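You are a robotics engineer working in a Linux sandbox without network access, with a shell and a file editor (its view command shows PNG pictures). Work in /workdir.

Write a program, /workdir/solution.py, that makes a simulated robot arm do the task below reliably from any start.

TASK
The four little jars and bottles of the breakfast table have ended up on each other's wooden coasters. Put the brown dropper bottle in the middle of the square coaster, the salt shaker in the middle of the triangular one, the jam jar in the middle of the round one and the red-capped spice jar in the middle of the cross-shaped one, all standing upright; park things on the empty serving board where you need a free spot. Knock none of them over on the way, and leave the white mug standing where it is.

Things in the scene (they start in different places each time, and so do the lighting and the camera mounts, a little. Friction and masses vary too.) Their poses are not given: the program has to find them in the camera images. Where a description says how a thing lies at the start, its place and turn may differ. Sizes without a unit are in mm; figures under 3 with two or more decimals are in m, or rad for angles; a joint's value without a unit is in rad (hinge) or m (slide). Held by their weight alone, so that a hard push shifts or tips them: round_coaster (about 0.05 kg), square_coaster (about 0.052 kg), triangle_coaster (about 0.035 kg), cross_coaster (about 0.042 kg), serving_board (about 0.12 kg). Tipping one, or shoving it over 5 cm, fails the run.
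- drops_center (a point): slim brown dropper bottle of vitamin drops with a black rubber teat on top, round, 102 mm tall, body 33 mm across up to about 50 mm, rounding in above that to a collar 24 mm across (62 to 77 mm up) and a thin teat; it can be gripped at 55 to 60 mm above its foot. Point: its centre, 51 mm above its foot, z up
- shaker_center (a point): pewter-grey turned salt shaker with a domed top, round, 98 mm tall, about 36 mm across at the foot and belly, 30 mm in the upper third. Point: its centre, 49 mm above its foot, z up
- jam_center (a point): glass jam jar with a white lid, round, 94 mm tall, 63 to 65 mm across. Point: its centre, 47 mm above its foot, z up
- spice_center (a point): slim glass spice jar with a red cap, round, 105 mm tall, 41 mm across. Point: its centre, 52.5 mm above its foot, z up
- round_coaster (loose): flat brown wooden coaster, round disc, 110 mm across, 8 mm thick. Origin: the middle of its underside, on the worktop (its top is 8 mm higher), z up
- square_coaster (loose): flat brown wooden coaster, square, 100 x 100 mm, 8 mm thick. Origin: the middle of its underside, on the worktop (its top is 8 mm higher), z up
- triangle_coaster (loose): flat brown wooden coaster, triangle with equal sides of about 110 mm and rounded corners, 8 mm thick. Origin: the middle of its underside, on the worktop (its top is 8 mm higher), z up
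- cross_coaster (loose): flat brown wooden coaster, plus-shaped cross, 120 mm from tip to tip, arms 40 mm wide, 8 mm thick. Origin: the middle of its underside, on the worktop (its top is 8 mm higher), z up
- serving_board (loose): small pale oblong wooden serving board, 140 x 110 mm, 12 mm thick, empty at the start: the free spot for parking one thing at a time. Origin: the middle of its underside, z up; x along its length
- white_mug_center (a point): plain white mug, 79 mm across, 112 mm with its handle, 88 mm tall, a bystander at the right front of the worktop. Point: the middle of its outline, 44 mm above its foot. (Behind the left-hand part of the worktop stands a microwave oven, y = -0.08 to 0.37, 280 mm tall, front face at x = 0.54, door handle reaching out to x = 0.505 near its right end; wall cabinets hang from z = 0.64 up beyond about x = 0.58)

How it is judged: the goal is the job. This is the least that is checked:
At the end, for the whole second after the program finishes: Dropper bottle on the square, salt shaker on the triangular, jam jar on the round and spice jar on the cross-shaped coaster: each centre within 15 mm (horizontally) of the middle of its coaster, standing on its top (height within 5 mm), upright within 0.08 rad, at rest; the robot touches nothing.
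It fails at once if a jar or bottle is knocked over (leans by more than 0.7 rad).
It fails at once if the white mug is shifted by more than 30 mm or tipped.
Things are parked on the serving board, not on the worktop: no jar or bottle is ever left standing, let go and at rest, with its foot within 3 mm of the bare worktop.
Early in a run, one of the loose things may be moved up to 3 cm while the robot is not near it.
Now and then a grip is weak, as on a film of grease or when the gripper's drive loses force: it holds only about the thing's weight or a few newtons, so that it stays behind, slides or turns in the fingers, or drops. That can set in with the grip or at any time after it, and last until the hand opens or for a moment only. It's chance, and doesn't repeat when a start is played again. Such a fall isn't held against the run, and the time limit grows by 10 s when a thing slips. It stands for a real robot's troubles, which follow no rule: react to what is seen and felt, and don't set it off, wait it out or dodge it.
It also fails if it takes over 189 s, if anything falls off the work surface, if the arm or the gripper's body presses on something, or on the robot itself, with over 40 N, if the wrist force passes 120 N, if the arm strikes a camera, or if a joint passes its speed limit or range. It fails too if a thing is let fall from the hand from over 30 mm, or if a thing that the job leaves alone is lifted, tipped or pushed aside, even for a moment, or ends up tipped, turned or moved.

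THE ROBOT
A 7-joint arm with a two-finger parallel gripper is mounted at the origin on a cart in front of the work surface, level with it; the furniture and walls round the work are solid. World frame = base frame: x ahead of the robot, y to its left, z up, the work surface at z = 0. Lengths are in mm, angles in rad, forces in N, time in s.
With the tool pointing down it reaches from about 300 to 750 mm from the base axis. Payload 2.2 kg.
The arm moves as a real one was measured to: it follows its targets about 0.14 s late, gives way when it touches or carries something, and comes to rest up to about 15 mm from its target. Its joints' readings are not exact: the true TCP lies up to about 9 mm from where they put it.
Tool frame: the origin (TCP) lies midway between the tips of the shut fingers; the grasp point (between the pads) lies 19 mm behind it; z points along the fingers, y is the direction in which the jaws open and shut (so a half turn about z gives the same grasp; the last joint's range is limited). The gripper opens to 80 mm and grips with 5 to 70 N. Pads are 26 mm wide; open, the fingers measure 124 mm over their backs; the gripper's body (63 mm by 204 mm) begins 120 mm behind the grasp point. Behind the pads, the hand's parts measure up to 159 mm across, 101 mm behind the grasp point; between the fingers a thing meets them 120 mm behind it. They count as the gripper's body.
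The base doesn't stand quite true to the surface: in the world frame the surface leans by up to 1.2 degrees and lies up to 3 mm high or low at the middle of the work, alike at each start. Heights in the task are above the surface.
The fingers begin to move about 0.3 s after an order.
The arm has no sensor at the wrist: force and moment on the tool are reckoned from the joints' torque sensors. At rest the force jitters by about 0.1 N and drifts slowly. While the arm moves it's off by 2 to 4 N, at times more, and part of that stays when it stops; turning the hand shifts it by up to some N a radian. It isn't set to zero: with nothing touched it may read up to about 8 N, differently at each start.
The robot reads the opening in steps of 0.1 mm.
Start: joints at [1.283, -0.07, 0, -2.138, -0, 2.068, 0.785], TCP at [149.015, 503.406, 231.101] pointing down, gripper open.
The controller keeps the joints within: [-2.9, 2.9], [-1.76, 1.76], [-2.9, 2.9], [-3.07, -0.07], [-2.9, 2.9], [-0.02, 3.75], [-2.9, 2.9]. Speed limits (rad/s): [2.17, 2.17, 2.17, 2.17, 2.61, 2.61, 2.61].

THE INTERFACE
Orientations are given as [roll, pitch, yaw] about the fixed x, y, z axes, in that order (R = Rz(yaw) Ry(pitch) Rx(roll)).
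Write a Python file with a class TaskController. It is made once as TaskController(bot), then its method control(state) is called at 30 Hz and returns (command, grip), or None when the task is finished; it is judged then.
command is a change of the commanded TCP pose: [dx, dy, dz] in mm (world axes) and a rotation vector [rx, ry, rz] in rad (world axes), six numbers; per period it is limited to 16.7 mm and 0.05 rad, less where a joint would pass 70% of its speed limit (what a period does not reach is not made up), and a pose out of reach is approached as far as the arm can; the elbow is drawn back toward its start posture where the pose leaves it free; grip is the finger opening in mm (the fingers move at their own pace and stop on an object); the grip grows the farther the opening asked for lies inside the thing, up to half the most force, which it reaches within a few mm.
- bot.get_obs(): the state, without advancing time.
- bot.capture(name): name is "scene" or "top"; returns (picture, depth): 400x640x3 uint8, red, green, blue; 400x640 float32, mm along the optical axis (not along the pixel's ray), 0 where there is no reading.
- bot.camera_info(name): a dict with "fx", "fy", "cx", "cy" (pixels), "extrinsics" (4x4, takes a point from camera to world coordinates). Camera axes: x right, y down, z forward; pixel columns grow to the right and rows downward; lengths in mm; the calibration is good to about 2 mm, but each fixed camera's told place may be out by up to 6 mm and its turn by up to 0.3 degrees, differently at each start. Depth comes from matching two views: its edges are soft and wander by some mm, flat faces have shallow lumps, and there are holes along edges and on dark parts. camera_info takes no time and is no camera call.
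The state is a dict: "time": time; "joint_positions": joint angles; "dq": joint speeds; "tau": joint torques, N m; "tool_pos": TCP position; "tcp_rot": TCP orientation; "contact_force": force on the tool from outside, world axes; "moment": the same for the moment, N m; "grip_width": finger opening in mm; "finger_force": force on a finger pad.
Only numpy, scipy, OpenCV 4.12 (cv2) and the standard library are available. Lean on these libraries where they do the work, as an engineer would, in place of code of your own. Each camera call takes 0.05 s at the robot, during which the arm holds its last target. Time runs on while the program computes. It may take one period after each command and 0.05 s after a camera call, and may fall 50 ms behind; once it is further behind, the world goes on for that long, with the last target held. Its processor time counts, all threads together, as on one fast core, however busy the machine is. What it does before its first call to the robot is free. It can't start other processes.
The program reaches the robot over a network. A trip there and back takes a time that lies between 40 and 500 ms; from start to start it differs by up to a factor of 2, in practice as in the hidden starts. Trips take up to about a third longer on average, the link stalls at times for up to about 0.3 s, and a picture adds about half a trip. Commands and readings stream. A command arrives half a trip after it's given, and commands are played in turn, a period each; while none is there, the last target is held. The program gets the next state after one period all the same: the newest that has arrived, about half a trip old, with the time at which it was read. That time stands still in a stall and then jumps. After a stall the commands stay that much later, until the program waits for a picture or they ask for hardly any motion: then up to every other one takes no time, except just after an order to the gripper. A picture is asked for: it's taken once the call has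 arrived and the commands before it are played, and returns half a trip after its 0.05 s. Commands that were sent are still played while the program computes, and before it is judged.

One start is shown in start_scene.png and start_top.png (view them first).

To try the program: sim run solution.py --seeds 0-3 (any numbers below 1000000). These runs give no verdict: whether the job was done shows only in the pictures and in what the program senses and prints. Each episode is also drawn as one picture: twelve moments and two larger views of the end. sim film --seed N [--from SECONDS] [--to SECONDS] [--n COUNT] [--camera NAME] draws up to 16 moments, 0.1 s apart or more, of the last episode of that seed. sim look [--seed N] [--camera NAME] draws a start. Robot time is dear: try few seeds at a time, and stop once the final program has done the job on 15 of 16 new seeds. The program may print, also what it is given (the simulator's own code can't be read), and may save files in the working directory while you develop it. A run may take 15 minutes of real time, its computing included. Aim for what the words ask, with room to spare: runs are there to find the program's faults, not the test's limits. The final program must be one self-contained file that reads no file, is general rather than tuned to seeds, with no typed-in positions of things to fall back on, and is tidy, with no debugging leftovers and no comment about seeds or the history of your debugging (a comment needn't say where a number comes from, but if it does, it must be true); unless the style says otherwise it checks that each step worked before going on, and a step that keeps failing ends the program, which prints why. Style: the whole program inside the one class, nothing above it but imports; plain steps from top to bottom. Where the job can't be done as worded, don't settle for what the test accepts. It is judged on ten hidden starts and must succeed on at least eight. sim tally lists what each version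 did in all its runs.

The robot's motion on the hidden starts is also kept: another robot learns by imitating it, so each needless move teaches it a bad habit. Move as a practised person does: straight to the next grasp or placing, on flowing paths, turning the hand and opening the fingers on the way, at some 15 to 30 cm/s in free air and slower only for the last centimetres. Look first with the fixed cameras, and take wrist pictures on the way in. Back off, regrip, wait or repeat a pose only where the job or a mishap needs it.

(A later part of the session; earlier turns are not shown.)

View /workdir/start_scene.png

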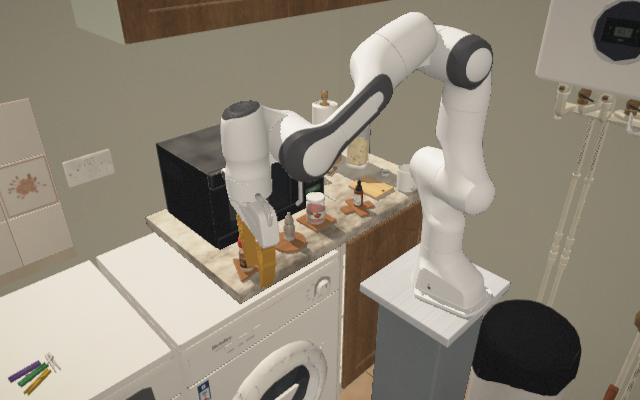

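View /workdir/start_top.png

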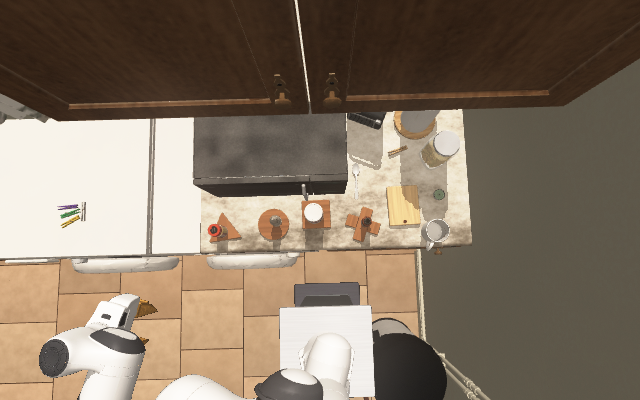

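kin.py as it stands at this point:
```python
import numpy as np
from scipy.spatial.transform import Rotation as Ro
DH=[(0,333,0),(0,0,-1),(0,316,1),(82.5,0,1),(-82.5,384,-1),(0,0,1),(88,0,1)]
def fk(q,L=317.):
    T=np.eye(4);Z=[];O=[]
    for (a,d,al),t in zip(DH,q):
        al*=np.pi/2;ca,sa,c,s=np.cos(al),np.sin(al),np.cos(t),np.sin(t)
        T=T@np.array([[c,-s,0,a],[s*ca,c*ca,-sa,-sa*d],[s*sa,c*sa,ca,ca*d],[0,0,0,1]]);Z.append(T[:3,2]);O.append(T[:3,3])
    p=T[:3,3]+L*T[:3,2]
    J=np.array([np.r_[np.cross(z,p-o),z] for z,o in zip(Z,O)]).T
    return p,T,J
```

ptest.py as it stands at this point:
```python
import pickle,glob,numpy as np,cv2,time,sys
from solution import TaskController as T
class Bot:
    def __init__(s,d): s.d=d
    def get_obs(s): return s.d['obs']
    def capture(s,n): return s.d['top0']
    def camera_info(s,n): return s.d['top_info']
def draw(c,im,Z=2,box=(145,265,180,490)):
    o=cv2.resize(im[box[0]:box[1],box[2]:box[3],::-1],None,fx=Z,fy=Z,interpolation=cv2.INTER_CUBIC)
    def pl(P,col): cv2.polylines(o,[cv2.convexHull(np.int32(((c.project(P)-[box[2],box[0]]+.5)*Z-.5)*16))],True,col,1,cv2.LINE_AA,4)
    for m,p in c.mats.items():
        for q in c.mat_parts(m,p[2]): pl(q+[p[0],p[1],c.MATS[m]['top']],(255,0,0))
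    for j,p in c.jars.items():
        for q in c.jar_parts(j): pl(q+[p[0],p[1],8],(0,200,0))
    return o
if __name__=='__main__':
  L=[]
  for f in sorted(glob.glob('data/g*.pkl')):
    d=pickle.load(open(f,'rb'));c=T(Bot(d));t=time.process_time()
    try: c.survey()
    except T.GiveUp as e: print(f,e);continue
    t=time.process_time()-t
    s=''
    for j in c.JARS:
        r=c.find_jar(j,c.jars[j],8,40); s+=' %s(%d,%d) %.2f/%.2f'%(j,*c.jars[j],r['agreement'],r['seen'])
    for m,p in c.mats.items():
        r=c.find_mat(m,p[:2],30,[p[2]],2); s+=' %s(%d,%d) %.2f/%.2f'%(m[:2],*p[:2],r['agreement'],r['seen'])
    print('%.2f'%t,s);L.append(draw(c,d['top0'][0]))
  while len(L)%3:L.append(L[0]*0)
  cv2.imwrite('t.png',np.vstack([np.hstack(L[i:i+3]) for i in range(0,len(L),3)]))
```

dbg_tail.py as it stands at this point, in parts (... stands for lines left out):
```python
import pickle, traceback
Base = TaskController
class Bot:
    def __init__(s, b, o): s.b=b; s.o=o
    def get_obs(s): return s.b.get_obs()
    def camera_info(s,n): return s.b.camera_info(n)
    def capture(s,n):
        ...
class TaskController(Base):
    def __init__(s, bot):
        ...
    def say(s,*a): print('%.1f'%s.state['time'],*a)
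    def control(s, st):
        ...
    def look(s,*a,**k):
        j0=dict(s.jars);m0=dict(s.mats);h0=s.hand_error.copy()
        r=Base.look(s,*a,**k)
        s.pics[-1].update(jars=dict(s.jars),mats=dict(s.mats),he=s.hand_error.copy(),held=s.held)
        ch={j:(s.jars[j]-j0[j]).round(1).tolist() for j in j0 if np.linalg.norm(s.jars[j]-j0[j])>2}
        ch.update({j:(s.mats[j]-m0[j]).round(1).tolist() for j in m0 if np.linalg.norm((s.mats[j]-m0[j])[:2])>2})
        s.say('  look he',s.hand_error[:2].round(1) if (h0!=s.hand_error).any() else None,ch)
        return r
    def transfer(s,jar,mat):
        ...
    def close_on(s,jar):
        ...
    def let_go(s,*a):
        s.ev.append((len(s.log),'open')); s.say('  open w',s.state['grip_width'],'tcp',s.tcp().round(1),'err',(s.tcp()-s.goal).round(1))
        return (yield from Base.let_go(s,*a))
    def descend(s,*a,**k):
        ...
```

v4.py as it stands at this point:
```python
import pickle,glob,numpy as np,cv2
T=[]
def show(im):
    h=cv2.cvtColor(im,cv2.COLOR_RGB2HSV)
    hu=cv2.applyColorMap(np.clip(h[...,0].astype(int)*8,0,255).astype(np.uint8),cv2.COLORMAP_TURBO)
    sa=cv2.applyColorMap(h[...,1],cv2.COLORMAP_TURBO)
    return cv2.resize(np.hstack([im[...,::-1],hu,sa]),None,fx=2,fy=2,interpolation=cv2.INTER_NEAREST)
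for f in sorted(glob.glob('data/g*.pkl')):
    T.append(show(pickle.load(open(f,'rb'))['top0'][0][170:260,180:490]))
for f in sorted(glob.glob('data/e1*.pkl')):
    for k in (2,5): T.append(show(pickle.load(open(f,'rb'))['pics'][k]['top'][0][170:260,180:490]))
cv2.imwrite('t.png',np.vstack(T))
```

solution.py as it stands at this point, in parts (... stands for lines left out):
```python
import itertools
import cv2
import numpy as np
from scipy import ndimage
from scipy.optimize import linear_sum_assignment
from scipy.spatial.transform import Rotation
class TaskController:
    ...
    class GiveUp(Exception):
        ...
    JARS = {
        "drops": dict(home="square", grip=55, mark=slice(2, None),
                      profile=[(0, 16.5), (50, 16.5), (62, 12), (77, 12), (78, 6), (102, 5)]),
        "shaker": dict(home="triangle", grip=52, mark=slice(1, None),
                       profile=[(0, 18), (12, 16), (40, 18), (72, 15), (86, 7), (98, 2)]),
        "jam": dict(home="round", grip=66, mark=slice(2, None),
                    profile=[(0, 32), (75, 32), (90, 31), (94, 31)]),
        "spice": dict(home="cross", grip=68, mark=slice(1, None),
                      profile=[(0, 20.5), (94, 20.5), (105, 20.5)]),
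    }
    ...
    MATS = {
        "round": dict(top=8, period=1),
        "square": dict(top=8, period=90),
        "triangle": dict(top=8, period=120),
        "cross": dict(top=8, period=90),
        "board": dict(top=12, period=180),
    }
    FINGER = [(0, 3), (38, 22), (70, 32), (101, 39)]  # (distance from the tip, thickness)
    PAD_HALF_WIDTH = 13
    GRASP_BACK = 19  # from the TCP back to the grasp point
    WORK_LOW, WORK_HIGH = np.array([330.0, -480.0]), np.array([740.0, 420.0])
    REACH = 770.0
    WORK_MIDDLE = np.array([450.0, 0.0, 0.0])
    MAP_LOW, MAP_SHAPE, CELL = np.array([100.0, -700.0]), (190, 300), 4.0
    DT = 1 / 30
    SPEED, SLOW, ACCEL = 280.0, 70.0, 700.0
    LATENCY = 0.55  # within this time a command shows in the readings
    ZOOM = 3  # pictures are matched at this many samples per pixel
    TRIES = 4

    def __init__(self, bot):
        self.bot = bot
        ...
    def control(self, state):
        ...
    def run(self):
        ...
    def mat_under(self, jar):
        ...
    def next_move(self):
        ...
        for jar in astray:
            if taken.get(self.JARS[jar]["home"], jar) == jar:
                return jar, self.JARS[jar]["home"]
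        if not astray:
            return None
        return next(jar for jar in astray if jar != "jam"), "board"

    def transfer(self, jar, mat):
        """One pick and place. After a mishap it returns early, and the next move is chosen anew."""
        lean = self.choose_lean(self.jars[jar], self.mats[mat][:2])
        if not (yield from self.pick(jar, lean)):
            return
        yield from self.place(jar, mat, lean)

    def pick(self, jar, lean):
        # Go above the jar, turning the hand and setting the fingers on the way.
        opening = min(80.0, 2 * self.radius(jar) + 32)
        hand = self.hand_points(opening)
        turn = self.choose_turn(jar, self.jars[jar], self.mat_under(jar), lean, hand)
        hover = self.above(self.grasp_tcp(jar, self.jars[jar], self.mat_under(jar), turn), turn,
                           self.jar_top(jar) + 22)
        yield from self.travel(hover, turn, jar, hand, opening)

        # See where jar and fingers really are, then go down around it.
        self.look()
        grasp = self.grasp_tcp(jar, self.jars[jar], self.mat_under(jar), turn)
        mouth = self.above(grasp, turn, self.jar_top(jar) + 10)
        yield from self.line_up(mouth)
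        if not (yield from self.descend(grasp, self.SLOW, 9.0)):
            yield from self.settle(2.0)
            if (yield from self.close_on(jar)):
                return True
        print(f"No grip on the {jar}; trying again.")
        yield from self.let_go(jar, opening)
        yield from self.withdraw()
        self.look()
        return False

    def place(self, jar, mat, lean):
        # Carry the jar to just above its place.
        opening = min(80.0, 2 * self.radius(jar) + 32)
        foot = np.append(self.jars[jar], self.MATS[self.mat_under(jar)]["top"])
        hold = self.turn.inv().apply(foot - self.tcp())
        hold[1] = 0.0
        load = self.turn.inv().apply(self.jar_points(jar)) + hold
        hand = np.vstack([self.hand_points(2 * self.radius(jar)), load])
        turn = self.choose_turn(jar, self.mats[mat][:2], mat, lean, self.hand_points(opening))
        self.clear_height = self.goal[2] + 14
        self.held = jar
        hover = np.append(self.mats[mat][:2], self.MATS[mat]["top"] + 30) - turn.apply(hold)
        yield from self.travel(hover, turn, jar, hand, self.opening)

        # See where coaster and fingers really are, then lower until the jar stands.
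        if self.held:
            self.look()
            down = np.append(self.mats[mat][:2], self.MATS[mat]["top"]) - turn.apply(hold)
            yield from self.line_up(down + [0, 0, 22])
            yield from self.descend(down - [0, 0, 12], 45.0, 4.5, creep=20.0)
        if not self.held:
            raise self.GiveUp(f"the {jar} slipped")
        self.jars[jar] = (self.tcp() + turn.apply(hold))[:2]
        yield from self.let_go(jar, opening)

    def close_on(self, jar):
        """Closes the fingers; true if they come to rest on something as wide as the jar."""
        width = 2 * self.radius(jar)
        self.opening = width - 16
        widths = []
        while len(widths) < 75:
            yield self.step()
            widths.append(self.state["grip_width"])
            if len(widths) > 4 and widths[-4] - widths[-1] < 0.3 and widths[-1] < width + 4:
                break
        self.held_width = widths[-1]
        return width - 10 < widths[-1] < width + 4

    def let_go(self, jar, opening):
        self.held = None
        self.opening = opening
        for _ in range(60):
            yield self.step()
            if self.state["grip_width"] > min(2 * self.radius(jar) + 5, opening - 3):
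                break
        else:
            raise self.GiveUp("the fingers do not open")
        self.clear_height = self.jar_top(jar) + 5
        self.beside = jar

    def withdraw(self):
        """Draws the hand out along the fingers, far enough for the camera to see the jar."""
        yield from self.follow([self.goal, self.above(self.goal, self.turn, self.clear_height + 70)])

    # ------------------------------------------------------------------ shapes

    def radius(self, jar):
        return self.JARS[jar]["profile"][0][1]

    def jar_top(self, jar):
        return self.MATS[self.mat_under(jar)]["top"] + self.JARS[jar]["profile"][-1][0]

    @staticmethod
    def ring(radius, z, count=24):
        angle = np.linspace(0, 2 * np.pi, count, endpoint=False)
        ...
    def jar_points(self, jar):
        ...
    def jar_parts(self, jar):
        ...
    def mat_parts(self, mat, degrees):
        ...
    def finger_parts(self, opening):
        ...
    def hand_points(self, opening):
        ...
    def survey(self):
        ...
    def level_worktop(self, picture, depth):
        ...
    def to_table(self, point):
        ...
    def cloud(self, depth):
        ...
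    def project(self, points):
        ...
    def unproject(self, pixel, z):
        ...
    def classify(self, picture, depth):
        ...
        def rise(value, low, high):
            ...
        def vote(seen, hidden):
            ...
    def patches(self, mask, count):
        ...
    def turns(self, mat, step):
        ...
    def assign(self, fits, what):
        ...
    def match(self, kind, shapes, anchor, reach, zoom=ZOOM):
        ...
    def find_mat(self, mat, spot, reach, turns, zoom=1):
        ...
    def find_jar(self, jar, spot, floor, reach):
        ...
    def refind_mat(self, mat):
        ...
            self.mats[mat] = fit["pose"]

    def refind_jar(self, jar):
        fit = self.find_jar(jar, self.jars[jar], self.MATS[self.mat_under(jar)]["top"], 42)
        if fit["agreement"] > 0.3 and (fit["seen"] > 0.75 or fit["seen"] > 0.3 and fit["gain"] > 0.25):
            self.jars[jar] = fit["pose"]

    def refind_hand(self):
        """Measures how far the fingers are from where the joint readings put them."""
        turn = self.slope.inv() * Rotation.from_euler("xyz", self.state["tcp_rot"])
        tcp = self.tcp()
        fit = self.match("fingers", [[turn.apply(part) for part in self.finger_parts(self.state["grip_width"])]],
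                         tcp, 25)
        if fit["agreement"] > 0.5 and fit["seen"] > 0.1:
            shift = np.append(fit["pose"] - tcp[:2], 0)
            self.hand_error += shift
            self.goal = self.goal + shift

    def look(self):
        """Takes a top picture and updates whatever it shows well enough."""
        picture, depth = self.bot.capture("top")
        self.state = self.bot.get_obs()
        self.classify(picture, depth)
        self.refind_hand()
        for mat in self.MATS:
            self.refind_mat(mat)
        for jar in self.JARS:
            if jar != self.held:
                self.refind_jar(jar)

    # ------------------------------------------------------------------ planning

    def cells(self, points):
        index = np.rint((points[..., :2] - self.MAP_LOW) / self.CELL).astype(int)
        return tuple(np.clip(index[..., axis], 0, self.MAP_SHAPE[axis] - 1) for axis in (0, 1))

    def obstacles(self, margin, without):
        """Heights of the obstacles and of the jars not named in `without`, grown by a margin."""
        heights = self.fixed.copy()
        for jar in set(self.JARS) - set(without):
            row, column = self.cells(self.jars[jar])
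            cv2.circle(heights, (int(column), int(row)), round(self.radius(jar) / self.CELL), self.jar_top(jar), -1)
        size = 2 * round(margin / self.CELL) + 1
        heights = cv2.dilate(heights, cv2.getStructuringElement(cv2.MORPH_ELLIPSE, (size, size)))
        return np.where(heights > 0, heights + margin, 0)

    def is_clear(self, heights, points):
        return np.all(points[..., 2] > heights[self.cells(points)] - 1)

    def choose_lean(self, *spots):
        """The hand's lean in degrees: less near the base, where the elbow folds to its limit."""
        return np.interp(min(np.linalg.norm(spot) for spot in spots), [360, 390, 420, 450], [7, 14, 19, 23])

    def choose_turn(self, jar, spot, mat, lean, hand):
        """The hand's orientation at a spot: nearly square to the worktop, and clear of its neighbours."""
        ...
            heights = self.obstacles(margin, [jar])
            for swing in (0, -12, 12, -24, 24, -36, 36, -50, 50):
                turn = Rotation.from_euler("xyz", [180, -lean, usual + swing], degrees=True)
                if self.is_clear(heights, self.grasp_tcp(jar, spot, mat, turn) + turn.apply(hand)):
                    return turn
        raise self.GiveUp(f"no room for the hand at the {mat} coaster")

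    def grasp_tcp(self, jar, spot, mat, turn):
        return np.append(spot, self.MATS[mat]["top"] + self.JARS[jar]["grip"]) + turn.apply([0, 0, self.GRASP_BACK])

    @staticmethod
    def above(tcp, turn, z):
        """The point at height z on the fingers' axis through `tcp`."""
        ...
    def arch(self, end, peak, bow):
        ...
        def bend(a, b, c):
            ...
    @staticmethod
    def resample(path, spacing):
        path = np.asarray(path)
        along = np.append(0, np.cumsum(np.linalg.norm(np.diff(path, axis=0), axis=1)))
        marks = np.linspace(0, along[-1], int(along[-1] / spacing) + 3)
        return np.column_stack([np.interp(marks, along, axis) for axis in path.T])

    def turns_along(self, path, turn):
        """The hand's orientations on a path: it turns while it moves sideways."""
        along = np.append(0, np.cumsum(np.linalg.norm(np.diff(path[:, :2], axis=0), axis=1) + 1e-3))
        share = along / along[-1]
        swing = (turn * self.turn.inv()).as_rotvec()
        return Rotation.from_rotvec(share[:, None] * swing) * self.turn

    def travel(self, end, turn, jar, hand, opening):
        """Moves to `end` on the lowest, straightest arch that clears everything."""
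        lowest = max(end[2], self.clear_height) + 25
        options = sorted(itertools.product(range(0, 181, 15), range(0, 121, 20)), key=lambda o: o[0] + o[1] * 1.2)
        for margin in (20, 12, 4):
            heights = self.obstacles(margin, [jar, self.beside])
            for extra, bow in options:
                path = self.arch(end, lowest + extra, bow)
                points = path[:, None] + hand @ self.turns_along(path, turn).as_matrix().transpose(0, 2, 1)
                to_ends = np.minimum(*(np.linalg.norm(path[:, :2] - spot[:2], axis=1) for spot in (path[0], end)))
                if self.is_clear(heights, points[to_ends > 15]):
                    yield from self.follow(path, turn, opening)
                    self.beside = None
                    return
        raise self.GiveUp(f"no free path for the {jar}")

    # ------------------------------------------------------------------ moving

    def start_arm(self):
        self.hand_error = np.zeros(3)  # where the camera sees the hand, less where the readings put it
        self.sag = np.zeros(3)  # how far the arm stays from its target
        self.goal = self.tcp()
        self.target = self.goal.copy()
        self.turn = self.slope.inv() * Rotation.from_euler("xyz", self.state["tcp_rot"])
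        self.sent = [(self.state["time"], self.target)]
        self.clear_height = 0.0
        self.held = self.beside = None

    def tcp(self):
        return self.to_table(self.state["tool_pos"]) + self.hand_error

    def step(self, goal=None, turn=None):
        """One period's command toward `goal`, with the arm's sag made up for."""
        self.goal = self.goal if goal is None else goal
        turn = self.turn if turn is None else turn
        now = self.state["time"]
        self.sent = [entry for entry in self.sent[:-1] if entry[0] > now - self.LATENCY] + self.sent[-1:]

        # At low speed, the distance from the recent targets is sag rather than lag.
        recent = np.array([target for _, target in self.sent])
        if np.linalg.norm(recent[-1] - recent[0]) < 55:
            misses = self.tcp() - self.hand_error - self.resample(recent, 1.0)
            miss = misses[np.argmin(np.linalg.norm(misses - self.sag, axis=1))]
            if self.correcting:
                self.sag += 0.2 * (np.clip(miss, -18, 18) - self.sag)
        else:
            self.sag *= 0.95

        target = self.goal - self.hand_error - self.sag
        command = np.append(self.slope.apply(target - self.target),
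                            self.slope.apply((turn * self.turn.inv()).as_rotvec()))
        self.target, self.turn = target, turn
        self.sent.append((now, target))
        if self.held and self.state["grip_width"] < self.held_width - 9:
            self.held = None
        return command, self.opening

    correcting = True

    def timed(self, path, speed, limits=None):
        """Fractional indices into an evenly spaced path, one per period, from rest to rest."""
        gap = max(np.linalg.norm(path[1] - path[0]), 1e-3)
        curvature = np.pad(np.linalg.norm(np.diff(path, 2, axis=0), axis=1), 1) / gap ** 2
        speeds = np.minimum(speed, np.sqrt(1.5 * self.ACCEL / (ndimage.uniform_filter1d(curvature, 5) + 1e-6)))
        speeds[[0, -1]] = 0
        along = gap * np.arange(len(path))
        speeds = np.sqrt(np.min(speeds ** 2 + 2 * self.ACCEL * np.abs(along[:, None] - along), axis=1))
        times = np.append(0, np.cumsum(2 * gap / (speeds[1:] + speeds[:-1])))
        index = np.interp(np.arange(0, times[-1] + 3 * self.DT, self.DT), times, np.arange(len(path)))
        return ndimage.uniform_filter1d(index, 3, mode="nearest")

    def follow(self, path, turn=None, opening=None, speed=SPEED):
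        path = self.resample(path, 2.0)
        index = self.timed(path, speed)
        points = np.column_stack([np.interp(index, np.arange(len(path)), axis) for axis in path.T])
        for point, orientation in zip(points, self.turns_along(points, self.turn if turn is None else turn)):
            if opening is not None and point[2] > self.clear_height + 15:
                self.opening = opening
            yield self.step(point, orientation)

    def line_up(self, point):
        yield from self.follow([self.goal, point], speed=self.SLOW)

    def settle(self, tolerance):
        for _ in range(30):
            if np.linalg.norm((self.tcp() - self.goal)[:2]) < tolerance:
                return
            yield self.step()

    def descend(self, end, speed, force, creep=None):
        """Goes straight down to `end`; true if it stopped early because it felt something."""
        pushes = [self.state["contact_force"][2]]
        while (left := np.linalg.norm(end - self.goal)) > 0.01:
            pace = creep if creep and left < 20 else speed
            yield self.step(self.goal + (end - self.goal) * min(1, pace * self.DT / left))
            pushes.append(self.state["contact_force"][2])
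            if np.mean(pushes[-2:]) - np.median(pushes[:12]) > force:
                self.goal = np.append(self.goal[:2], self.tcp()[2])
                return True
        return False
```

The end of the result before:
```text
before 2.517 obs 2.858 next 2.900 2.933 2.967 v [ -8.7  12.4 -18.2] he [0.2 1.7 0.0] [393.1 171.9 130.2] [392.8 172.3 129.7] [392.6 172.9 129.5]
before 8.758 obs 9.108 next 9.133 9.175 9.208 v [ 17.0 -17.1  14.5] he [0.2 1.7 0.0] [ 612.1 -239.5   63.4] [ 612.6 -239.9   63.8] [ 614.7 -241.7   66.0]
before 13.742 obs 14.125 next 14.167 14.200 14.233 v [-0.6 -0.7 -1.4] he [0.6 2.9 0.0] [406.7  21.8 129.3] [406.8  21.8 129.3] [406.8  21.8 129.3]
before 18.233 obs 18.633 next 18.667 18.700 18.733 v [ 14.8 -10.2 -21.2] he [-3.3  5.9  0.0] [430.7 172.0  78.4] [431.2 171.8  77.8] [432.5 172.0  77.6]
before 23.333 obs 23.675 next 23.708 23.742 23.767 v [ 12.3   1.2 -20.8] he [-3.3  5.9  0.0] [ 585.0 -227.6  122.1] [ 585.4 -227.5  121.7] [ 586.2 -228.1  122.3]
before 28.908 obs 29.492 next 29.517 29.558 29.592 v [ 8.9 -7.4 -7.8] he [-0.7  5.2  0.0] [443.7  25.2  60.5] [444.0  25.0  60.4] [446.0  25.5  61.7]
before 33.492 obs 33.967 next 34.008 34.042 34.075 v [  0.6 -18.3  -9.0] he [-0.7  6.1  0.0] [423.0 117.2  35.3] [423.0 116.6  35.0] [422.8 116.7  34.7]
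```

```bash
cd /workdir; python3 - <<'E'
s=open('solution.py').read()
def between(a,b,new):
    global s
    i=s.index(a);j=s.index(b) if b else len(s);s=s[:i]+new+s[j:]
between('    def transfer(','    # ------------------------------------------------------------------ shapes','''    def transfer(self, jar, mat):
        """One pick and place. After a mishap it returns early, and the next move is chosen anew."""
        if (yield from self.pick(jar)):
            yield from self.place(jar, mat)

    def pick(self, jar):
        # Go above the jar, turning the hand and setting the fingers on the way.
        opening = self.wide(jar)
        turn = self.choose_turn(jar, self.jars[jar], self.mat_under(jar))
        top = self.jar_top(jar)
        hover = self.above(self.grasp_tcp(jar, self.jars[jar], self.mat_under(jar), turn), turn, top + 26)
        yield from self.travel(hover, self.leaned_back(turn, hover), jar, self.hand_points(opening), opening)

        # See where the jar and the fingers really are.
        yield from self.pause(4)
        self.look(hand=True)
        grasp = self.grasp_tcp(jar, self.jars[jar], self.mat_under(jar), turn)
        mouth = self.above(grasp, turn, top + 12)

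        # Go down around it; where that takes a side step, let the step end before the fingers enter.
        room = opening / 2 - self.radius(jar)
        if abs(turn.inv().apply(mouth - self.tcp())[1]) > room - 5:
            yield from self.follow([self.goal, mouth])
            yield from self.settle(room - 5)
        bumped = yield from self.follow([self.goal, mouth, grasp], turn, speed=self.SLOW, force=8.0)
        if not bumped and (yield from self.close_on(jar)):
            return True
        print(f"No grip on the {jar}; trying again.")
        yield from self.let_go(jar)
        yield from self.withdraw()
        self.look()
        return False

    def place(self, jar, mat):
        # Carry the jar to just above its place.
        foot = np.append(self.jars[jar], self.MATS[self.mat_under(jar)]["top"])
        hold = self.turn.inv().apply(foot - self.tcp()) * [1, 0, 1]
        hand = np.vstack([self.hand_points(2 * self.radius(jar)), self.turn.inv().apply(self.jar_points(jar)) + hold])
        turn = self.choose_turn(jar, self.mats[mat][:2], mat)
        self.clear_height = self.goal[2] + 16
        self.held = jar
        hover = np.append(self.mats[mat][:2], self.MATS[mat]["top"] + 28) - turn.apply(hold)
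        yield from self.travel(hover, turn, jar, hand)

        # See whether the place has moved, then lower until the jar stands.
        if self.held:
            self.look()
            down = np.append(self.mats[mat][:2], self.MATS[mat]["top"] - 1.5) - turn.apply(hold)
            if not (yield from self.follow([self.goal, down + [0, 0, 18], down], speed=self.SLOW * 0.7, force=6.0)):
                yield from self.pause(3)
        if not self.held:
            raise self.GiveUp(f"the {jar} slipped")
        self.jars[jar] = (self.goal + turn.apply(hold))[:2]
        yield from self.let_go(jar)

    def close_on(self, jar):
        """Closes the fingers; true if they come to rest, firmly, on something as wide as the jar."""
        width = 2 * self.radius(jar)
        self.opening = width - 18
        widths = []
        while len(widths) < 75:
            yield self.step(steer=self.state["grip_width"] > self.wide(jar) - 1)
            widths.append(self.state["grip_width"])
            if len(widths) > 3 and widths[-3] - widths[-1] < 0.3 and widths[-1] < width + 4:
                break
        self.held_width = widths[-1]
        return width - 11 < widths[-1] < width + 4 and self.state["finger_force"] > 20

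    def let_go(self, jar):
        self.held = None
        self.opening = self.wide(jar)
        for _ in range(60):
            yield self.step(steer=False)
            if self.state["grip_width"] > 2 * self.radius(jar) + 2:
                break
        else:
            raise self.GiveUp("the fingers do not open")
        self.clear_height = self.jar_top(jar) + 8
        self.beside = jar

    def withdraw(self):
        """Draws the hand up and back, so that the camera sees the jar it has left."""
        clear = self.above(self.goal, self.turn, max(self.goal[2], self.clear_height) + 5)
        end = self.above(clear, self.turn, clear[2] + 55)
        yield from self.follow([self.goal, clear, end], self.leaned_back(self.turn, end))

''')
s=s.replace('''    def jar_top(self''','''    def wide(self, jar):
        """The opening with which the fingers pass the jar."""
        return min(80.0, 2 * self.radius(jar) + 32)

    def jar_top(self''')
between('    def refind_hand(','    # ------------------------------------------------------------------ planning','''    def refind_hand(self):
        """Measures how far the fingers are from where the joint readings put them."""
        turn = self.slope.inv() * Rotation.from_euler("xyz", self.state["tcp_rot"])
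        read = self.to_table(self.state["tool_pos"])
        fingers = [turn.apply(part) for part in self.finger_parts(self.state["grip_width"])]
        fit = self.match("fingers", [fingers], read, 26)
        if fit["agreement"] > 0.5 and fit["seen"] > 0.15:
            self.goal = self.goal - self.hand_error(read)
            self.sightings.append((read[:2], fit["pose"] - read[:2]))
            self.goal = self.goal + self.hand_error(read)

    def hand_error(self, point):
        """Where the camera sees the hand less where the readings put it, from the nearest sightings."""
        if not self.sightings:
            return np.zeros(3)
        spots, errors = np.array(self.sightings).transpose(1, 0, 2)
        weights = 1 / (np.sum((spots - point[:2]) ** 2, axis=1) + 80 ** 2)
        return np.append(np.average(errors, axis=0, weights=weights), 0)

    def look(self, hand=False):
        """Takes a top picture and updates whatever it shows well enough."""
        picture, depth = self.bot.capture("top")
        self.state = self.bot.get_obs()
        self.classify(picture, depth)
        if hand:
            self.refind_hand()
        for mat in self.MATS:
            self.refind_mat(mat)
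        for jar in self.JARS:
            if jar != self.held:
                self.refind_jar(jar)
        self.sent = self.sent[-1:]
        self.sag = self.to_table(self.state["tool_pos"]) - self.target

''')
between('    def choose_lean(','    def grasp_tcp(','''    def choose_turn(self, jar, spot, mat):
        """The hand's orientation at a spot: nearly square to the worktop, and clear of its neighbours."""
        usual = np.degrees(np.arctan2(spot[1], spot[0])) * 0.4
        hand = self.hand_points(self.wide(jar))
        for margin in (24, 16, 12, 8, 4):
            heights = self.obstacles(margin, [jar])
            for swing in (0, -12, 12, -24, 24, -36, 36, -50, 50):
                turn = Rotation.from_euler("xyz", [180, -self.LEAN, usual + swing], degrees=True)
                if self.is_clear(heights, self.grasp_tcp(jar, spot, mat, turn) + turn.apply(hand)):
                    return turn
        raise self.GiveUp(f"no room for the hand at the {mat} coaster")

    def leaned_back(self, turn, tcp):
        """The orientation in which the wrist does not hide the fingertips from the top camera."""
        yaw = turn.as_euler("xyz")[2]
        sight = tcp - self.camera[:3, 3]
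        needed = 16 + np.degrees(np.arctan2(sight[:2] @ [np.cos(yaw), np.sin(yaw)], -sight[2]))
        allowed = np.interp(np.linalg.norm(tcp[:2]), [350, 400, 530, 620], [12, 19, 20, 28])
        return Rotation.from_euler("xyz", [np.pi, -np.radians(min(needed, allowed)), yaw])

''')
between('    def turns_along(','    def travel(','''    def turns_along(self, path, turn):
        """The hand's orientations on a path. It keeps its turn until the fingers are clear."""
        steps = np.linalg.norm(np.diff(path, axis=0), axis=1)
        leaving = np.cumprod(path[1:, 2] < self.clear_height)
        along = np.append(0, np.cumsum(steps * (1 - leaving) + 1e-6))
        share = np.sin(along / along[-1] * np.pi / 2)
        return Rotation.from_rotvec(share[:, None] * (turn * self.turn.inv()).as_rotvec()) * self.turn

''')
s=s.replace('def travel(self, end, turn, jar, hand, opening):','def travel(self, end, turn, jar, hand, opening=None):')
s=s.replace('''                    self.beside = None
                    return''','''                    self.beside, self.clear_height = None, 0.0
                    return''')
between('    def start_arm(',None,'''    def start_arm(self):
        self.sightings = []  # (place, error) for each time the camera saw the fingers
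        self.goal = self.tcp()  # where the TCP is meant to be
        self.target = self.goal.copy()  # where it is commanded to
        self.sag = np.zeros(3)  # how far from its target the arm comes to rest
        self.turn = self.slope.inv() * Rotation.from_euler("xyz", self.state["tcp_rot"])
        self.sent = [(self.state["time"], self.target)]
        self.clear_height = 0.0  # below this the hand only rises
        self.held = self.beside = None

    def tcp(self):
        read = self.to_table(self.state["tool_pos"])
        return read + self.hand_error(read)

    def step(self, goal=None, turn=None, steer=True):
        """One period's command toward `goal`, with the arm's sag and the hand's error made up for."""
        self.goal = self.goal if goal is None else goal
        turn = self.turn if turn is None else turn
        now = self.state["time"]
        self.sent = [entry for entry in self.sent[:-1] if entry[0] > now - self.LATENCY] + self.sent[-1:]

        # At low speed, the distance from the recent targets is sag rather than lag.
        recent = np.array([target for _, target in self.sent])
        if np.linalg.norm(recent[-1] - recent[0]) > 60:
            self.sag = self.sag + 0.05 * (self.USUAL_SAG - self.sag)
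        elif steer:
            misses = self.to_table(self.state["tool_pos"]) - self.resample(recent, 1.0) - self.sag
            self.sag = self.sag + 0.12 * misses[np.argmin(np.linalg.norm(misses, axis=1))]
        if np.linalg.norm(self.sag) > 30:
            raise self.GiveUp("the arm does not follow its commands")

        target = self.goal - self.hand_error(self.goal) - self.sag
        command = np.append(self.slope.apply(target - self.target),
                            self.slope.apply((turn * self.turn.inv()).as_rotvec()))
        self.target, self.turn = target, turn
        self.sent.append((now, target))
        if self.held and self.state["grip_width"] < self.held_width - 9:
            self.held = None
        return command, self.opening

    def timed(self, path, speed):
        """Points on an evenly spaced path, one per period: from rest to rest, easing into the end."""
        gap = max(np.linalg.norm(path[1] - path[0]), 1e-3)
        along = gap * np.arange(len(path))
        curvature = np.pad(np.linalg.norm(np.diff(path, 2, axis=0), axis=1), 1) / gap ** 2
        speeds = np.sqrt(1.5 * self.ACCEL / (ndimage.uniform_filter1d(curvature, 5) + 1e-6))
        speeds = np.minimum(speeds, np.minimum(speed, 25 + 3.5 * along[::-1]))
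        speeds[[0, -1]] = 0
        speeds = np.sqrt(np.min(speeds ** 2 + 2 * self.ACCEL * np.abs(along[:, None] - along), axis=1))
        times = np.append(0, np.cumsum(2 * gap / (speeds[1:] + speeds[:-1])))
        ticks = np.arange(self.DT, times[-1] + 2 * self.DT, self.DT)
        points = np.column_stack([np.interp(ticks, times, axis) for axis in path.T])
        return ndimage.uniform_filter1d(points, 3, axis=0, mode="nearest")

    def follow(self, path, turn=None, opening=None, speed=SPEED, force=np.inf):
        """Moves along a path. Stops and returns true if the hand is pushed up by more than `force`."""
        points = self.timed(self.resample(path, 2.0), speed)
        pushes = []
        for point, orientation in zip(points, self.turns_along(points, self.turn if turn is None else turn)):
            if opening is not None and point[2] > self.clear_height + 15:
                self.opening = opening
            yield self.step(point, orientation)
            pushes.append(self.state["contact_force"][2])
            if np.mean(pushes[-2:]) - np.median(pushes[:15]) > force:
                self.goal = np.append(self.goal[:2], self.tcp()[2])
                return True
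        return False

    def pause(self, periods):
        for _ in range(periods):
            yield self.step(steer=False)

    def settle(self, tolerance):
        for _ in range(40):
            if np.linalg.norm((self.tcp() - self.goal)[:2]) < tolerance:
                return
            yield self.step()
''')
s=s.replace('SPEED, SLOW, ACCEL = 280.0, 70.0, 700.0','''SPEED, SLOW, ACCEL = 270.0, 90.0, 650.0
    LEAN = 10  # degrees; with much more, the arm nears a singularity when it is low down
    USUAL_SAG = np.array([0.0, 0.0, -3.0])''')
open('solution.py','w').write(s)

t=open('dbg_tail.py').read()
t=t.replace('h0=s.hand_error.copy()','h0=len(s.sightings)').replace("he=s.hand_error.copy()","he=s.hand_error(s.goal)").replace("s.hand_error[:2].round(1) if (h0!=s.hand_error).any() else None","s.sightings[-1][1].round(1) if h0!=len(s.sightings) else None,'sag',s.sag.round(1)")
t=t[:t.index('    def descend')]+'''    def follow(s,*a,**k):
        s.ev.append((len(s.log),'follow'))
        r=yield from Base.follow(s,*a,**k)
        if r: s.say('  touch',(s.tcp()-a[0][-1]).round(1))
        return r
'''
t=t.replace("'err',(s.tcp()-s.goal).round(1))","'err',(s.tcp()-s.goal).round(1))\n        yield from Base.let_go(s,*a); s.say('  opened err',(s.tcp()-s.goal).round(1)); return")
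open('dbg_tail.py','w').write(t)
E
cat > mock.py <<'E'
import pickle,glob,sys,time
from kin import *
from solution import TaskController as T
from ptest import Bot
src=open('a3.py').read();exec(src[:src.index('def test')])
lim=np.array([2.17]*4+[2.61]*3)
class M(T):
    def look(s,hand=False): pass
    def transfer(s,j,m):
        s.cur=(j,s.jars[j].round().tolist(),s.mats[m][:2].round().tolist()); return (yield from T.transfer(s,j,m))
    def arch(s,e,p,b):
        s.last=(round(p),b); return T.arch(s,e,p,b)
    def travel(s,e,t,*a):
        yield from T.travel(s,e,t,*a); s.tr.append('%d/%d/%d'%(*s.last,t.as_euler('xyz',degrees=True)[2]))
    def close_on(s,j):
        s.w=2*s.radius(j)-3; s.held_width=s.w; s.opening=s.w; yield s.step(); return True
for f in sorted(glob.glob('data/g*.pkl')):
    d=pickle.load(open(f,'rb'));c=M(Bot(d));c.tr=[];st=dict(d['obs']);q=st['joint_positions'].copy()
    p=st['tool_pos'].copy();R=Ro.from_euler('xyz',st['tcp_rot']);mx=(0,);q4=0;n=0;cpu=0
    while True:
        t=time.process_time();r=c.control(st)
        if n: cpu=max(cpu,time.process_time()-t)
        if r is None:break
        p=p+r[0][:3];R=Ro.from_rotvec(r[0][3:])*R;qn=stepik(q,p,R.as_matrix());v=abs(qn-q)*30/lim;q=qn;n+=1
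        assert np.linalg.norm(r[0][3:])<.05 and np.linalg.norm(r[0][:3])<16,(r,n)
        if v.max()>mx[0]:mx=(round(v.max(),2),int(v.argmax()+1),p.round().tolist())
        q4=min(q4,q[3]);st=dict(st,time=n/30,tool_pos=p,tcp_rot=R.as_euler('xyz'),grip_width=r[1])
    print(f[5:],'T %.0f'%(n/30),mx,'q4 %.2f cpu %.2f'%(q4,cpu),*c.tr)
E
OMP_NUM_THREADS=1 python3 mock.py | grep -v "All four"
```

```text
Traceback (most recent call last):
  File "/workdir/mock.py", line 25, in <module>
    assert np.linalg.norm(r[0][3:])<.05 and np.linalg.norm(r[0][:3])<16,(r,n)
           ^^^^^^^^^^^^^^^^^^^^^^^^^^^^^^^^^^^^^^^^^^^^^^^^^^^^^^^^^^^^
AssertionError: ((array([-2.97565895e+00,  7.82678236e+00,  1.63632936e+00,  9.57504498e-04,
        9.66256220e-04,  5.09877638e-02]), 30.0), 526)
```

```bash
cd /workdir; python3 - <<'E'
s=open('solution.py').read()
s=s.replace('''        share = np.sin(along / along[-1] * np.pi / 2)
''','''        share = (1 - np.cos(along / along[-1] * np.pi)) / 2
''')
s=s.replace('''        points = self.timed(self.resample(path, 2.0), speed)
        pushes = []
        for point, orientation in zip(points, self.turns_along(points, self.turn if turn is None else turn)):
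''','''        path = self.resample(path, 2.0)
        while True:
            points = self.timed(path, speed)
            turns = self.turns_along(np.vstack([self.goal, points]), self.turn if turn is None else turn)
            if np.max((turns[1:] * turns[:-1].inv()).magnitude()) < self.TURN_SPEED * self.DT or speed < 10:
                break
            speed *= 0.85
        pushes = []
        for point, orientation in zip(points, turns[1:]):
''').replace("    LEAN = 10","    TURN_SPEED = 0.9\n    LEAN = 10")
open('solution.py','w').write(s)
E
OMP_NUM_THREADS=1 python3 mock.py | grep -v "All four"
```

```text
g0_37460.pkl T 45 (np.float64(0.95), 5, [502.0, -319.0, 154.0]) q4 -2.94 cpu 0.02 161/0/-1 104/0/5 153/0/13 186/0/-2 165/0/5 114/20/63 172/0/-11 161/0/5 164/0/-49 113/0/-10 161/0/5 172/0/-63
g1_35942.pkl T 37 (np.float64(0.57), 5, [487.0, -230.0, 116.0]) q4 -2.83 cpu 0.02 161/0/8 104/0/14 153/0/0 111/0/8 157/0/-24 112/0/0 164/0/-7 113/0/-11 165/0/14 175/0/-19
g2_37277.pkl T 37 (np.float64(0.5), 5, [533.0, -246.0, 100.0]) q4 -2.92 cpu 0.05 161/0/27 104/60/-6 153/20/-60 183/60/14 157/0/7 172/20/-46 164/0/1 113/0/-4 165/0/-6 100/0/0
g3_37305.pkl T 49 (np.float64(1.38), 5, [567.0, -214.0, 165.0]) q4 -2.91 cpu 0.06 161/0/8 179/40/-8 164/40/1 112/0/8 165/40/-8 175/20/1 157/0/-7 101/40/-58 168/100/26 186/20/-6 221/0/-58 172/100/26
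g4_37491.pkl T 46 (np.float64(0.77), 7, [482.0, -182.0, 103.0]) q4 -2.87 cpu 0.03 157/0/14 176/40/-9 164/0/2 113/60/15 161/40/-9 171/0/2 161/0/9 179/20/-9 153/0/-6 186/0/8 165/20/-9 100/0/-18
g5_34973.pkl T 45 (np.float64(0.65), 5, [441.0, -198.0, 78.0]) q4 -2.84 cpu 0.03 164/0/9 117/0/-2 161/0/-9 99/40/9 168/0/-2 113/0/-9 157/0/-61 173/0/-2 153/0/40 186/20/-11 161/0/-2 172/0/40
gx_34419.pkl T 38 (np.float64(0.45), 2, [527.0, -229.0, 160.0]) q4 -2.85 cpu 0.03 157/0/26 161/0/0 164/0/-21 188/40/14 161/0/-5 100/40/-59 168/40/32 111/60/-6 161/0/0 96/0/8
gx_34721.pkl T 44 (np.float64(1.31), 3, [553.0, -170.0, 166.0]) q4 -2.87 cpu 0.16 157/0/13 101/0/-28 153/0/-5 186/0/14 161/0/-28 96/60/-6 161/0/0 103/0/7 164/40/28 248/40/0 165/0/7 264/60/-57
gx_34729.pkl T 37 (np.float64(0.67), 5, [501.0, -275.0, 130.0]) q4 -2.85 cpu 0.02 157/0/15 176/0/-11 153/0/9 126/0/15 161/0/-5 175/0/21 164/0/1 112/0/-5 161/0/-11 171/0/1
gx_34849.pkl T 43 (np.float64(0.63), 5, [426.0, -334.0, 129.0]) q4 -2.86 cpu 0.02 164/0/63 117/0/4 161/0/-3 189/0/1 168/0/4 113/0/-3 157/0/-53 176/0/4 153/0/-10 126/0/-16 161/0/4 172/0/-34
gx_34910.pkl T 36 (np.float64(1.95), 5, [547.0, -249.0, 154.0]) q4 -2.84 cpu 0.02 164/0/13 117/0/7 157/0/0 186/0/38 153/40/-10 185/20/0 161/0/16 100/0/-10 168/20/7 188/0/4
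gx_35027.pkl T 46 (np.float64(0.91), 5, [546.0, -206.0, 144.0]) q4 -2.84 cpu 0.07 161/0/46 104/0/15 153/0/1 111/0/9 165/0/15 174/0/1 157/0/-8 176/0/3 239/60/-44 188/0/-8 161/0/3 217/60/-44
gx_35285.pkl T 42 (np.float64(0.89), 5, [534.0, -251.0, 153.0]) q4 -2.89 cpu 0.03 157/0/15 101/0/21 153/0/1 110/60/15 161/0/21 111/0/13 161/0/-6 178/0/9 164/40/-46 113/0/-6 165/0/9 190/20/-46
gx_35436.pkl T 48 (np.float64(0.72), 3, [481.0, -293.0, 189.0]) q4 -2.84 cpu 0.02 161/0/13 179/0/-2 153/0/-10 185/0/13 165/0/-2 100/20/-46 164/0/-3 189/0/-14 157/0/5 97/0/-3 168/0/-14 188/20/-5
gx_35475.pkl T 37 (np.float64(0.55), 5, [486.0, -159.0, 100.0]) q4 -2.90 cpu 0.03 161/0/1 104/0/9 164/0/-5 113/0/1 157/0/-9 97/0/-5 153/0/39 186/40/-9 165/20/9 100/20/51
gx_35752.pkl T 47 (np.float64(0.76), 5, [553.0, -215.0, 158.0]) q4 -2.87 cpu 0.05 157/0/0 161/0/14 164/0/-9 113/0/0 161/0/14 172/0/-21 161/0/-8 178/60/14 153/0/21 185/40/-8 165/60/14 99/0/9
gx_36239.pkl T 43 (np.float64(0.44), 2, [409.0, -112.0, 130.0]) q4 -2.90 cpu 0.03 164/0/39 116/0/-3 157/20/-33 187/20/39 168/0/-3 188/0/-10 161/0/2 104/0/8 153/0/-6 111/0/1 165/0/8 174/0/-6
gx_36998.pkl T 36 (np.float64(0.67), 7, [490.0, -177.0, 103.0]) q4 -2.89 cpu 0.02 161/0/38 104/60/-5 153/0/1 110/60/15 157/0/8 96/0/1 209/40/-59 188/60/8 165/0/-5 100/20/2
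gx_37322.pkl T 40 (np.float64(1.04), 5, [513.0, -193.0, 112.0]) q4 -2.86 cpu 0.05 161/0/0 164/0/15 164/0/3 113/0/12 157/40/-21 96/0/-8 168/20/9 201/100/-33 165/100/15 99/0/9
gx_37404.pkl T 42 (np.float64(0.85), 7, [479.0, -209.0, 101.0]) q4 -2.86 cpu 0.02 161/0/14 104/0/9 153/0/-1 186/0/15 165/0/9 99/0/-1 164/0/-8 116/20/9 157/0/-10 97/0/-44 168/0/9 188/0/-10
```

```bash
cd /workdir; python3 - <<'E'
s=open('solution.py').read()
def between(a,b,new):
    global s
    i=s.index(a);j=s.index(b) if b else len(s);s=s[:i]+new+s[j:]
between('    def choose_turn(','    def grasp_tcp(','''    def choose_turn(self, jar, spot, mat):
        """The hand's orientation at a spot: nearly square to the worktop, and clear of its neighbours."""
        usual = np.degrees(np.arctan2(spot[1], spot[0])) * (0.6 if spot[1] < 0 else 0.1)
        hand = self.hand_points(self.wide(jar))
        costs = {20: 0, 12: 12, 8: 35, 4: 70}  # a narrower margin, weighed against degrees of swing
        heights = {margin: self.obstacles(margin, [jar]) for margin in costs}
        options = itertools.product(costs, range(-50, 51, 10))
        for margin, swing in sorted(options, key=lambda option: costs[option[0]] + abs(option[1])):
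            turn = Rotation.from_euler("xyz", [180, -self.LEAN, usual + swing], degrees=True)
            if self.is_clear(heights[margin], self.grasp_tcp(jar, spot, mat, turn) + turn.apply(hand)):
                return turn
        raise self.GiveUp(f"no room for the hand over the {mat}")

    def leaned_back(self, turn, tcp):
        """The hand leaned back until the top camera sees the fingertips, where the arm allows that."""
        yaw = turn.as_euler("xyz")[2]
        sight = tcp - self.camera[:3, 3]
        lean = 15 + np.degrees(np.arctan2(sight[:2] @ [np.cos(yaw), np.sin(yaw)], -sight[2]))
        if lean > 23:
            return turn
        lean = min(lean, np.interp(np.linalg.norm(tcp[:2]), [350, 400, 500], [12, 18, 20]))
        return Rotation.from_euler("xyz", [np.pi, -np.radians(lean), yaw])

''')
open('solution.py','w').write(s)
E
OMP_NUM_THREADS=1 python3 mock.py | grep -v "All four"
cat > p3.py <<'E'
from ptest import *
L=[]
for f in sorted(glob.glob('data/g*.pkl'))[:12]:
    d=pickle.load(open(f,'rb'));c=T(Bot(d));c.survey();h=c.obstacles(0,[])
    g=cv2.applyColorMap(np.uint8(np.clip(h/300*255,0,255)),cv2.COLORMAP_TURBO)
    for m,p in c.mats.items():
        r,k=c.cells(p);g[r,k]=255
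    r,k=c.cells(np.array([540,-80.]));r2,k2=c.cells(np.array([540,370.]));g[r,k:k2]=255;g[r:,k]=255
    L.append(cv2.resize(g[50:170,40:290][::-1,::-1],None,fx=2.5,fy=2.5,interpolation=cv2.INTER_NEAREST))
cv2.imwrite('t.png',np.vstack([np.hstack(L[i:i+3]) for i in range(0,12,3)]))
E
python3 p3.py
```

View /workdir/t.png

```text
g0_37460.pkl T 44 (np.float64(0.49), 5, [422.0, -218.0, 71.0]) q4 -2.92 cpu 0.02 161/0/-2 104/0/1 153/0/13 186/0/-3 165/0/1 100/0/13 157/0/-16 161/0/1 164/0/-40 113/0/-16 161/0/1 172/0/-70
g1_35942.pkl T 36 (np.float64(0.52), 5, [487.0, -230.0, 116.0]) q4 -2.83 cpu 0.02 161/0/12 104/0/3 153/0/0 111/0/2 157/0/-18 112/0/0 164/0/-11 113/0/-17 165/0/3 175/0/-10
g2_37277.pkl T 37 (np.float64(0.45), 5, [522.0, -240.0, 142.0]) q4 -2.91 cpu 0.03 161/0/3 104/60/-9 153/0/-25 185/40/3 157/0/1 171/40/-55 164/20/0 113/0/1 165/0/-9 100/0/0
g3_37305.pkl T 47 (np.float64(0.51), 2, [555.0, -203.0, 175.0]) q4 -2.89 cpu 0.05 161/0/2 179/60/-12 164/40/0 112/0/2 165/60/-12 189/20/0 157/0/-11 101/40/-12 168/80/23 186/20/-10 176/0/-12 171/80/23
g4_37491.pkl T 46 (np.float64(0.56), 5, [523.0, -223.0, 151.0]) q4 -2.86 cpu 0.03 157/0/13 176/40/-14 164/0/0 113/60/3 161/40/-14 172/0/0 161/0/2 179/20/-14 153/0/-9 186/0/2 165/20/-14 100/0/-10
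g5_34973.pkl T 44 (np.float64(0.6), 5, [441.0, -198.0, 78.0]) q4 -2.84 cpu 0.03 164/0/2 117/0/-3 161/0/-14 99/40/2 168/0/-3 113/0/-13 157/0/-16 160/0/-3 153/0/4 186/40/-17 161/0/-3 172/0/24
gx_34419.pkl T 37 (np.float64(0.47), 5, [519.0, -212.0, 153.0]) q4 -2.83 cpu 0.03 157/0/3 161/0/0 164/0/-14 188/40/3 161/0/-8 100/20/-24 153/40/2 186/0/-9 161/0/0 96/0/12
gx_34721.pkl T 43 (np.float64(0.56), 5, [538.0, -174.0, 176.0]) q4 -2.88 cpu 0.13 157/0/3 101/0/1 153/0/-8 186/0/3 161/0/1 97/60/-9 161/0/0 104/0/1 179/80/-1 262/40/0 165/0/1 249/60/-60
gx_34729.pkl T 37 (np.float64(0.45), 5, [512.0, -261.0, 151.0]) q4 -2.84 cpu 0.02 157/0/3 175/0/-17 153/0/2 126/0/3 161/0/-8 175/0/22 164/0/0 128/0/-8 161/0/-17 171/0/0
gx_34849.pkl T 45 (np.float64(0.62), 5, [412.0, -361.0, 134.0]) q4 -2.85 cpu 0.02 164/0/-46 114/0/1 161/0/-5 189/0/3 168/0/1 113/0/-5 157/0/-25 176/0/1 153/0/-16 126/0/-24 161/0/1 172/0/-16
gx_34910.pkl T 38 (np.float64(0.54), 5, [526.0, -236.0, 156.0]) q4 -2.86 cpu 0.02 164/0/-26 114/0/1 157/0/0 186/0/3 153/60/-15 185/20/0 161/0/9 99/20/-15 168/40/1 187/0/0
gx_35027.pkl T 46 (np.float64(0.55), 5, [490.0, -194.0, 116.0]) q4 -2.84 cpu 0.09 161/0/2 104/0/3 153/0/0 111/0/2 165/0/3 174/0/0 157/0/-12 176/0/3 164/40/-12 113/0/-13 161/0/3 232/60/-42
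gx_35285.pkl T 42 (np.float64(0.44), 5, [497.0, -191.0, 115.0]) q4 -2.88 cpu 0.02 157/0/3 100/0/2 153/0/0 110/60/3 161/0/2 96/0/0 161/0/-9 178/0/2 164/20/-15 113/0/-9 165/0/2 175/20/-25
gx_35436.pkl T 46 (np.float64(0.59), 2, [469.0, -296.0, 158.0]) q4 -2.84 cpu 0.02 161/0/3 179/0/-21 153/0/-16 185/0/3 165/0/-21 115/0/-15 164/0/-5 191/0/-21 157/0/1 97/0/-5 168/0/-21 188/20/1
gx_35475.pkl T 36 (np.float64(0.52), 5, [530.0, -234.0, 164.0]) q4 -2.89 cpu 0.03 161/0/0 104/0/2 164/0/-8 113/0/0 172/0/-13 97/0/-8 153/0/3 186/40/-14 165/20/2 100/0/3
gx_35752.pkl T 47 (np.float64(0.52), 5, [538.0, -207.0, 161.0]) q4 -2.87 cpu 0.03 157/0/0 161/0/3 164/0/-14 113/0/0 161/0/3 172/0/-14 161/0/-12 178/60/3 153/0/2 185/40/-13 165/60/3 99/0/2
gx_36239.pkl T 43 (np.float64(0.43), 2, [409.0, -111.0, 130.0]) q4 -2.88 cpu 0.04 164/0/3 116/0/2 157/0/-14 187/20/43 168/0/2 187/0/-15 161/0/0 104/0/2 153/0/-9 111/0/0 165/0/2 174/0/-9
gx_36998.pkl T 35 (np.float64(0.6), 5, [497.0, -197.0, 102.0]) q4 -2.88 cpu 0.03 161/0/3 103/60/-8 153/0/0 125/40/3 157/0/2 96/0/0 164/20/-14 188/40/2 165/0/-8 100/40/-13
gx_37322.pkl T 40 (np.float64(0.51), 2, [562.0, -229.0, 183.0]) q4 -2.84 cpu 0.06 161/0/0 164/0/3 164/20/-22 188/0/0 157/40/-14 96/0/-12 183/20/2 186/80/-23 165/100/3 99/0/12
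gx_37404.pkl T 42 (np.float64(0.55), 5, [469.0, -201.0, 100.0]) q4 -2.85 cpu 0.02 161/0/3 104/0/2 153/0/-2 186/0/3 165/0/2 99/0/-2 164/0/-13 116/20/2 157/0/-15 97/0/-12 168/0/2 188/0/-15
```

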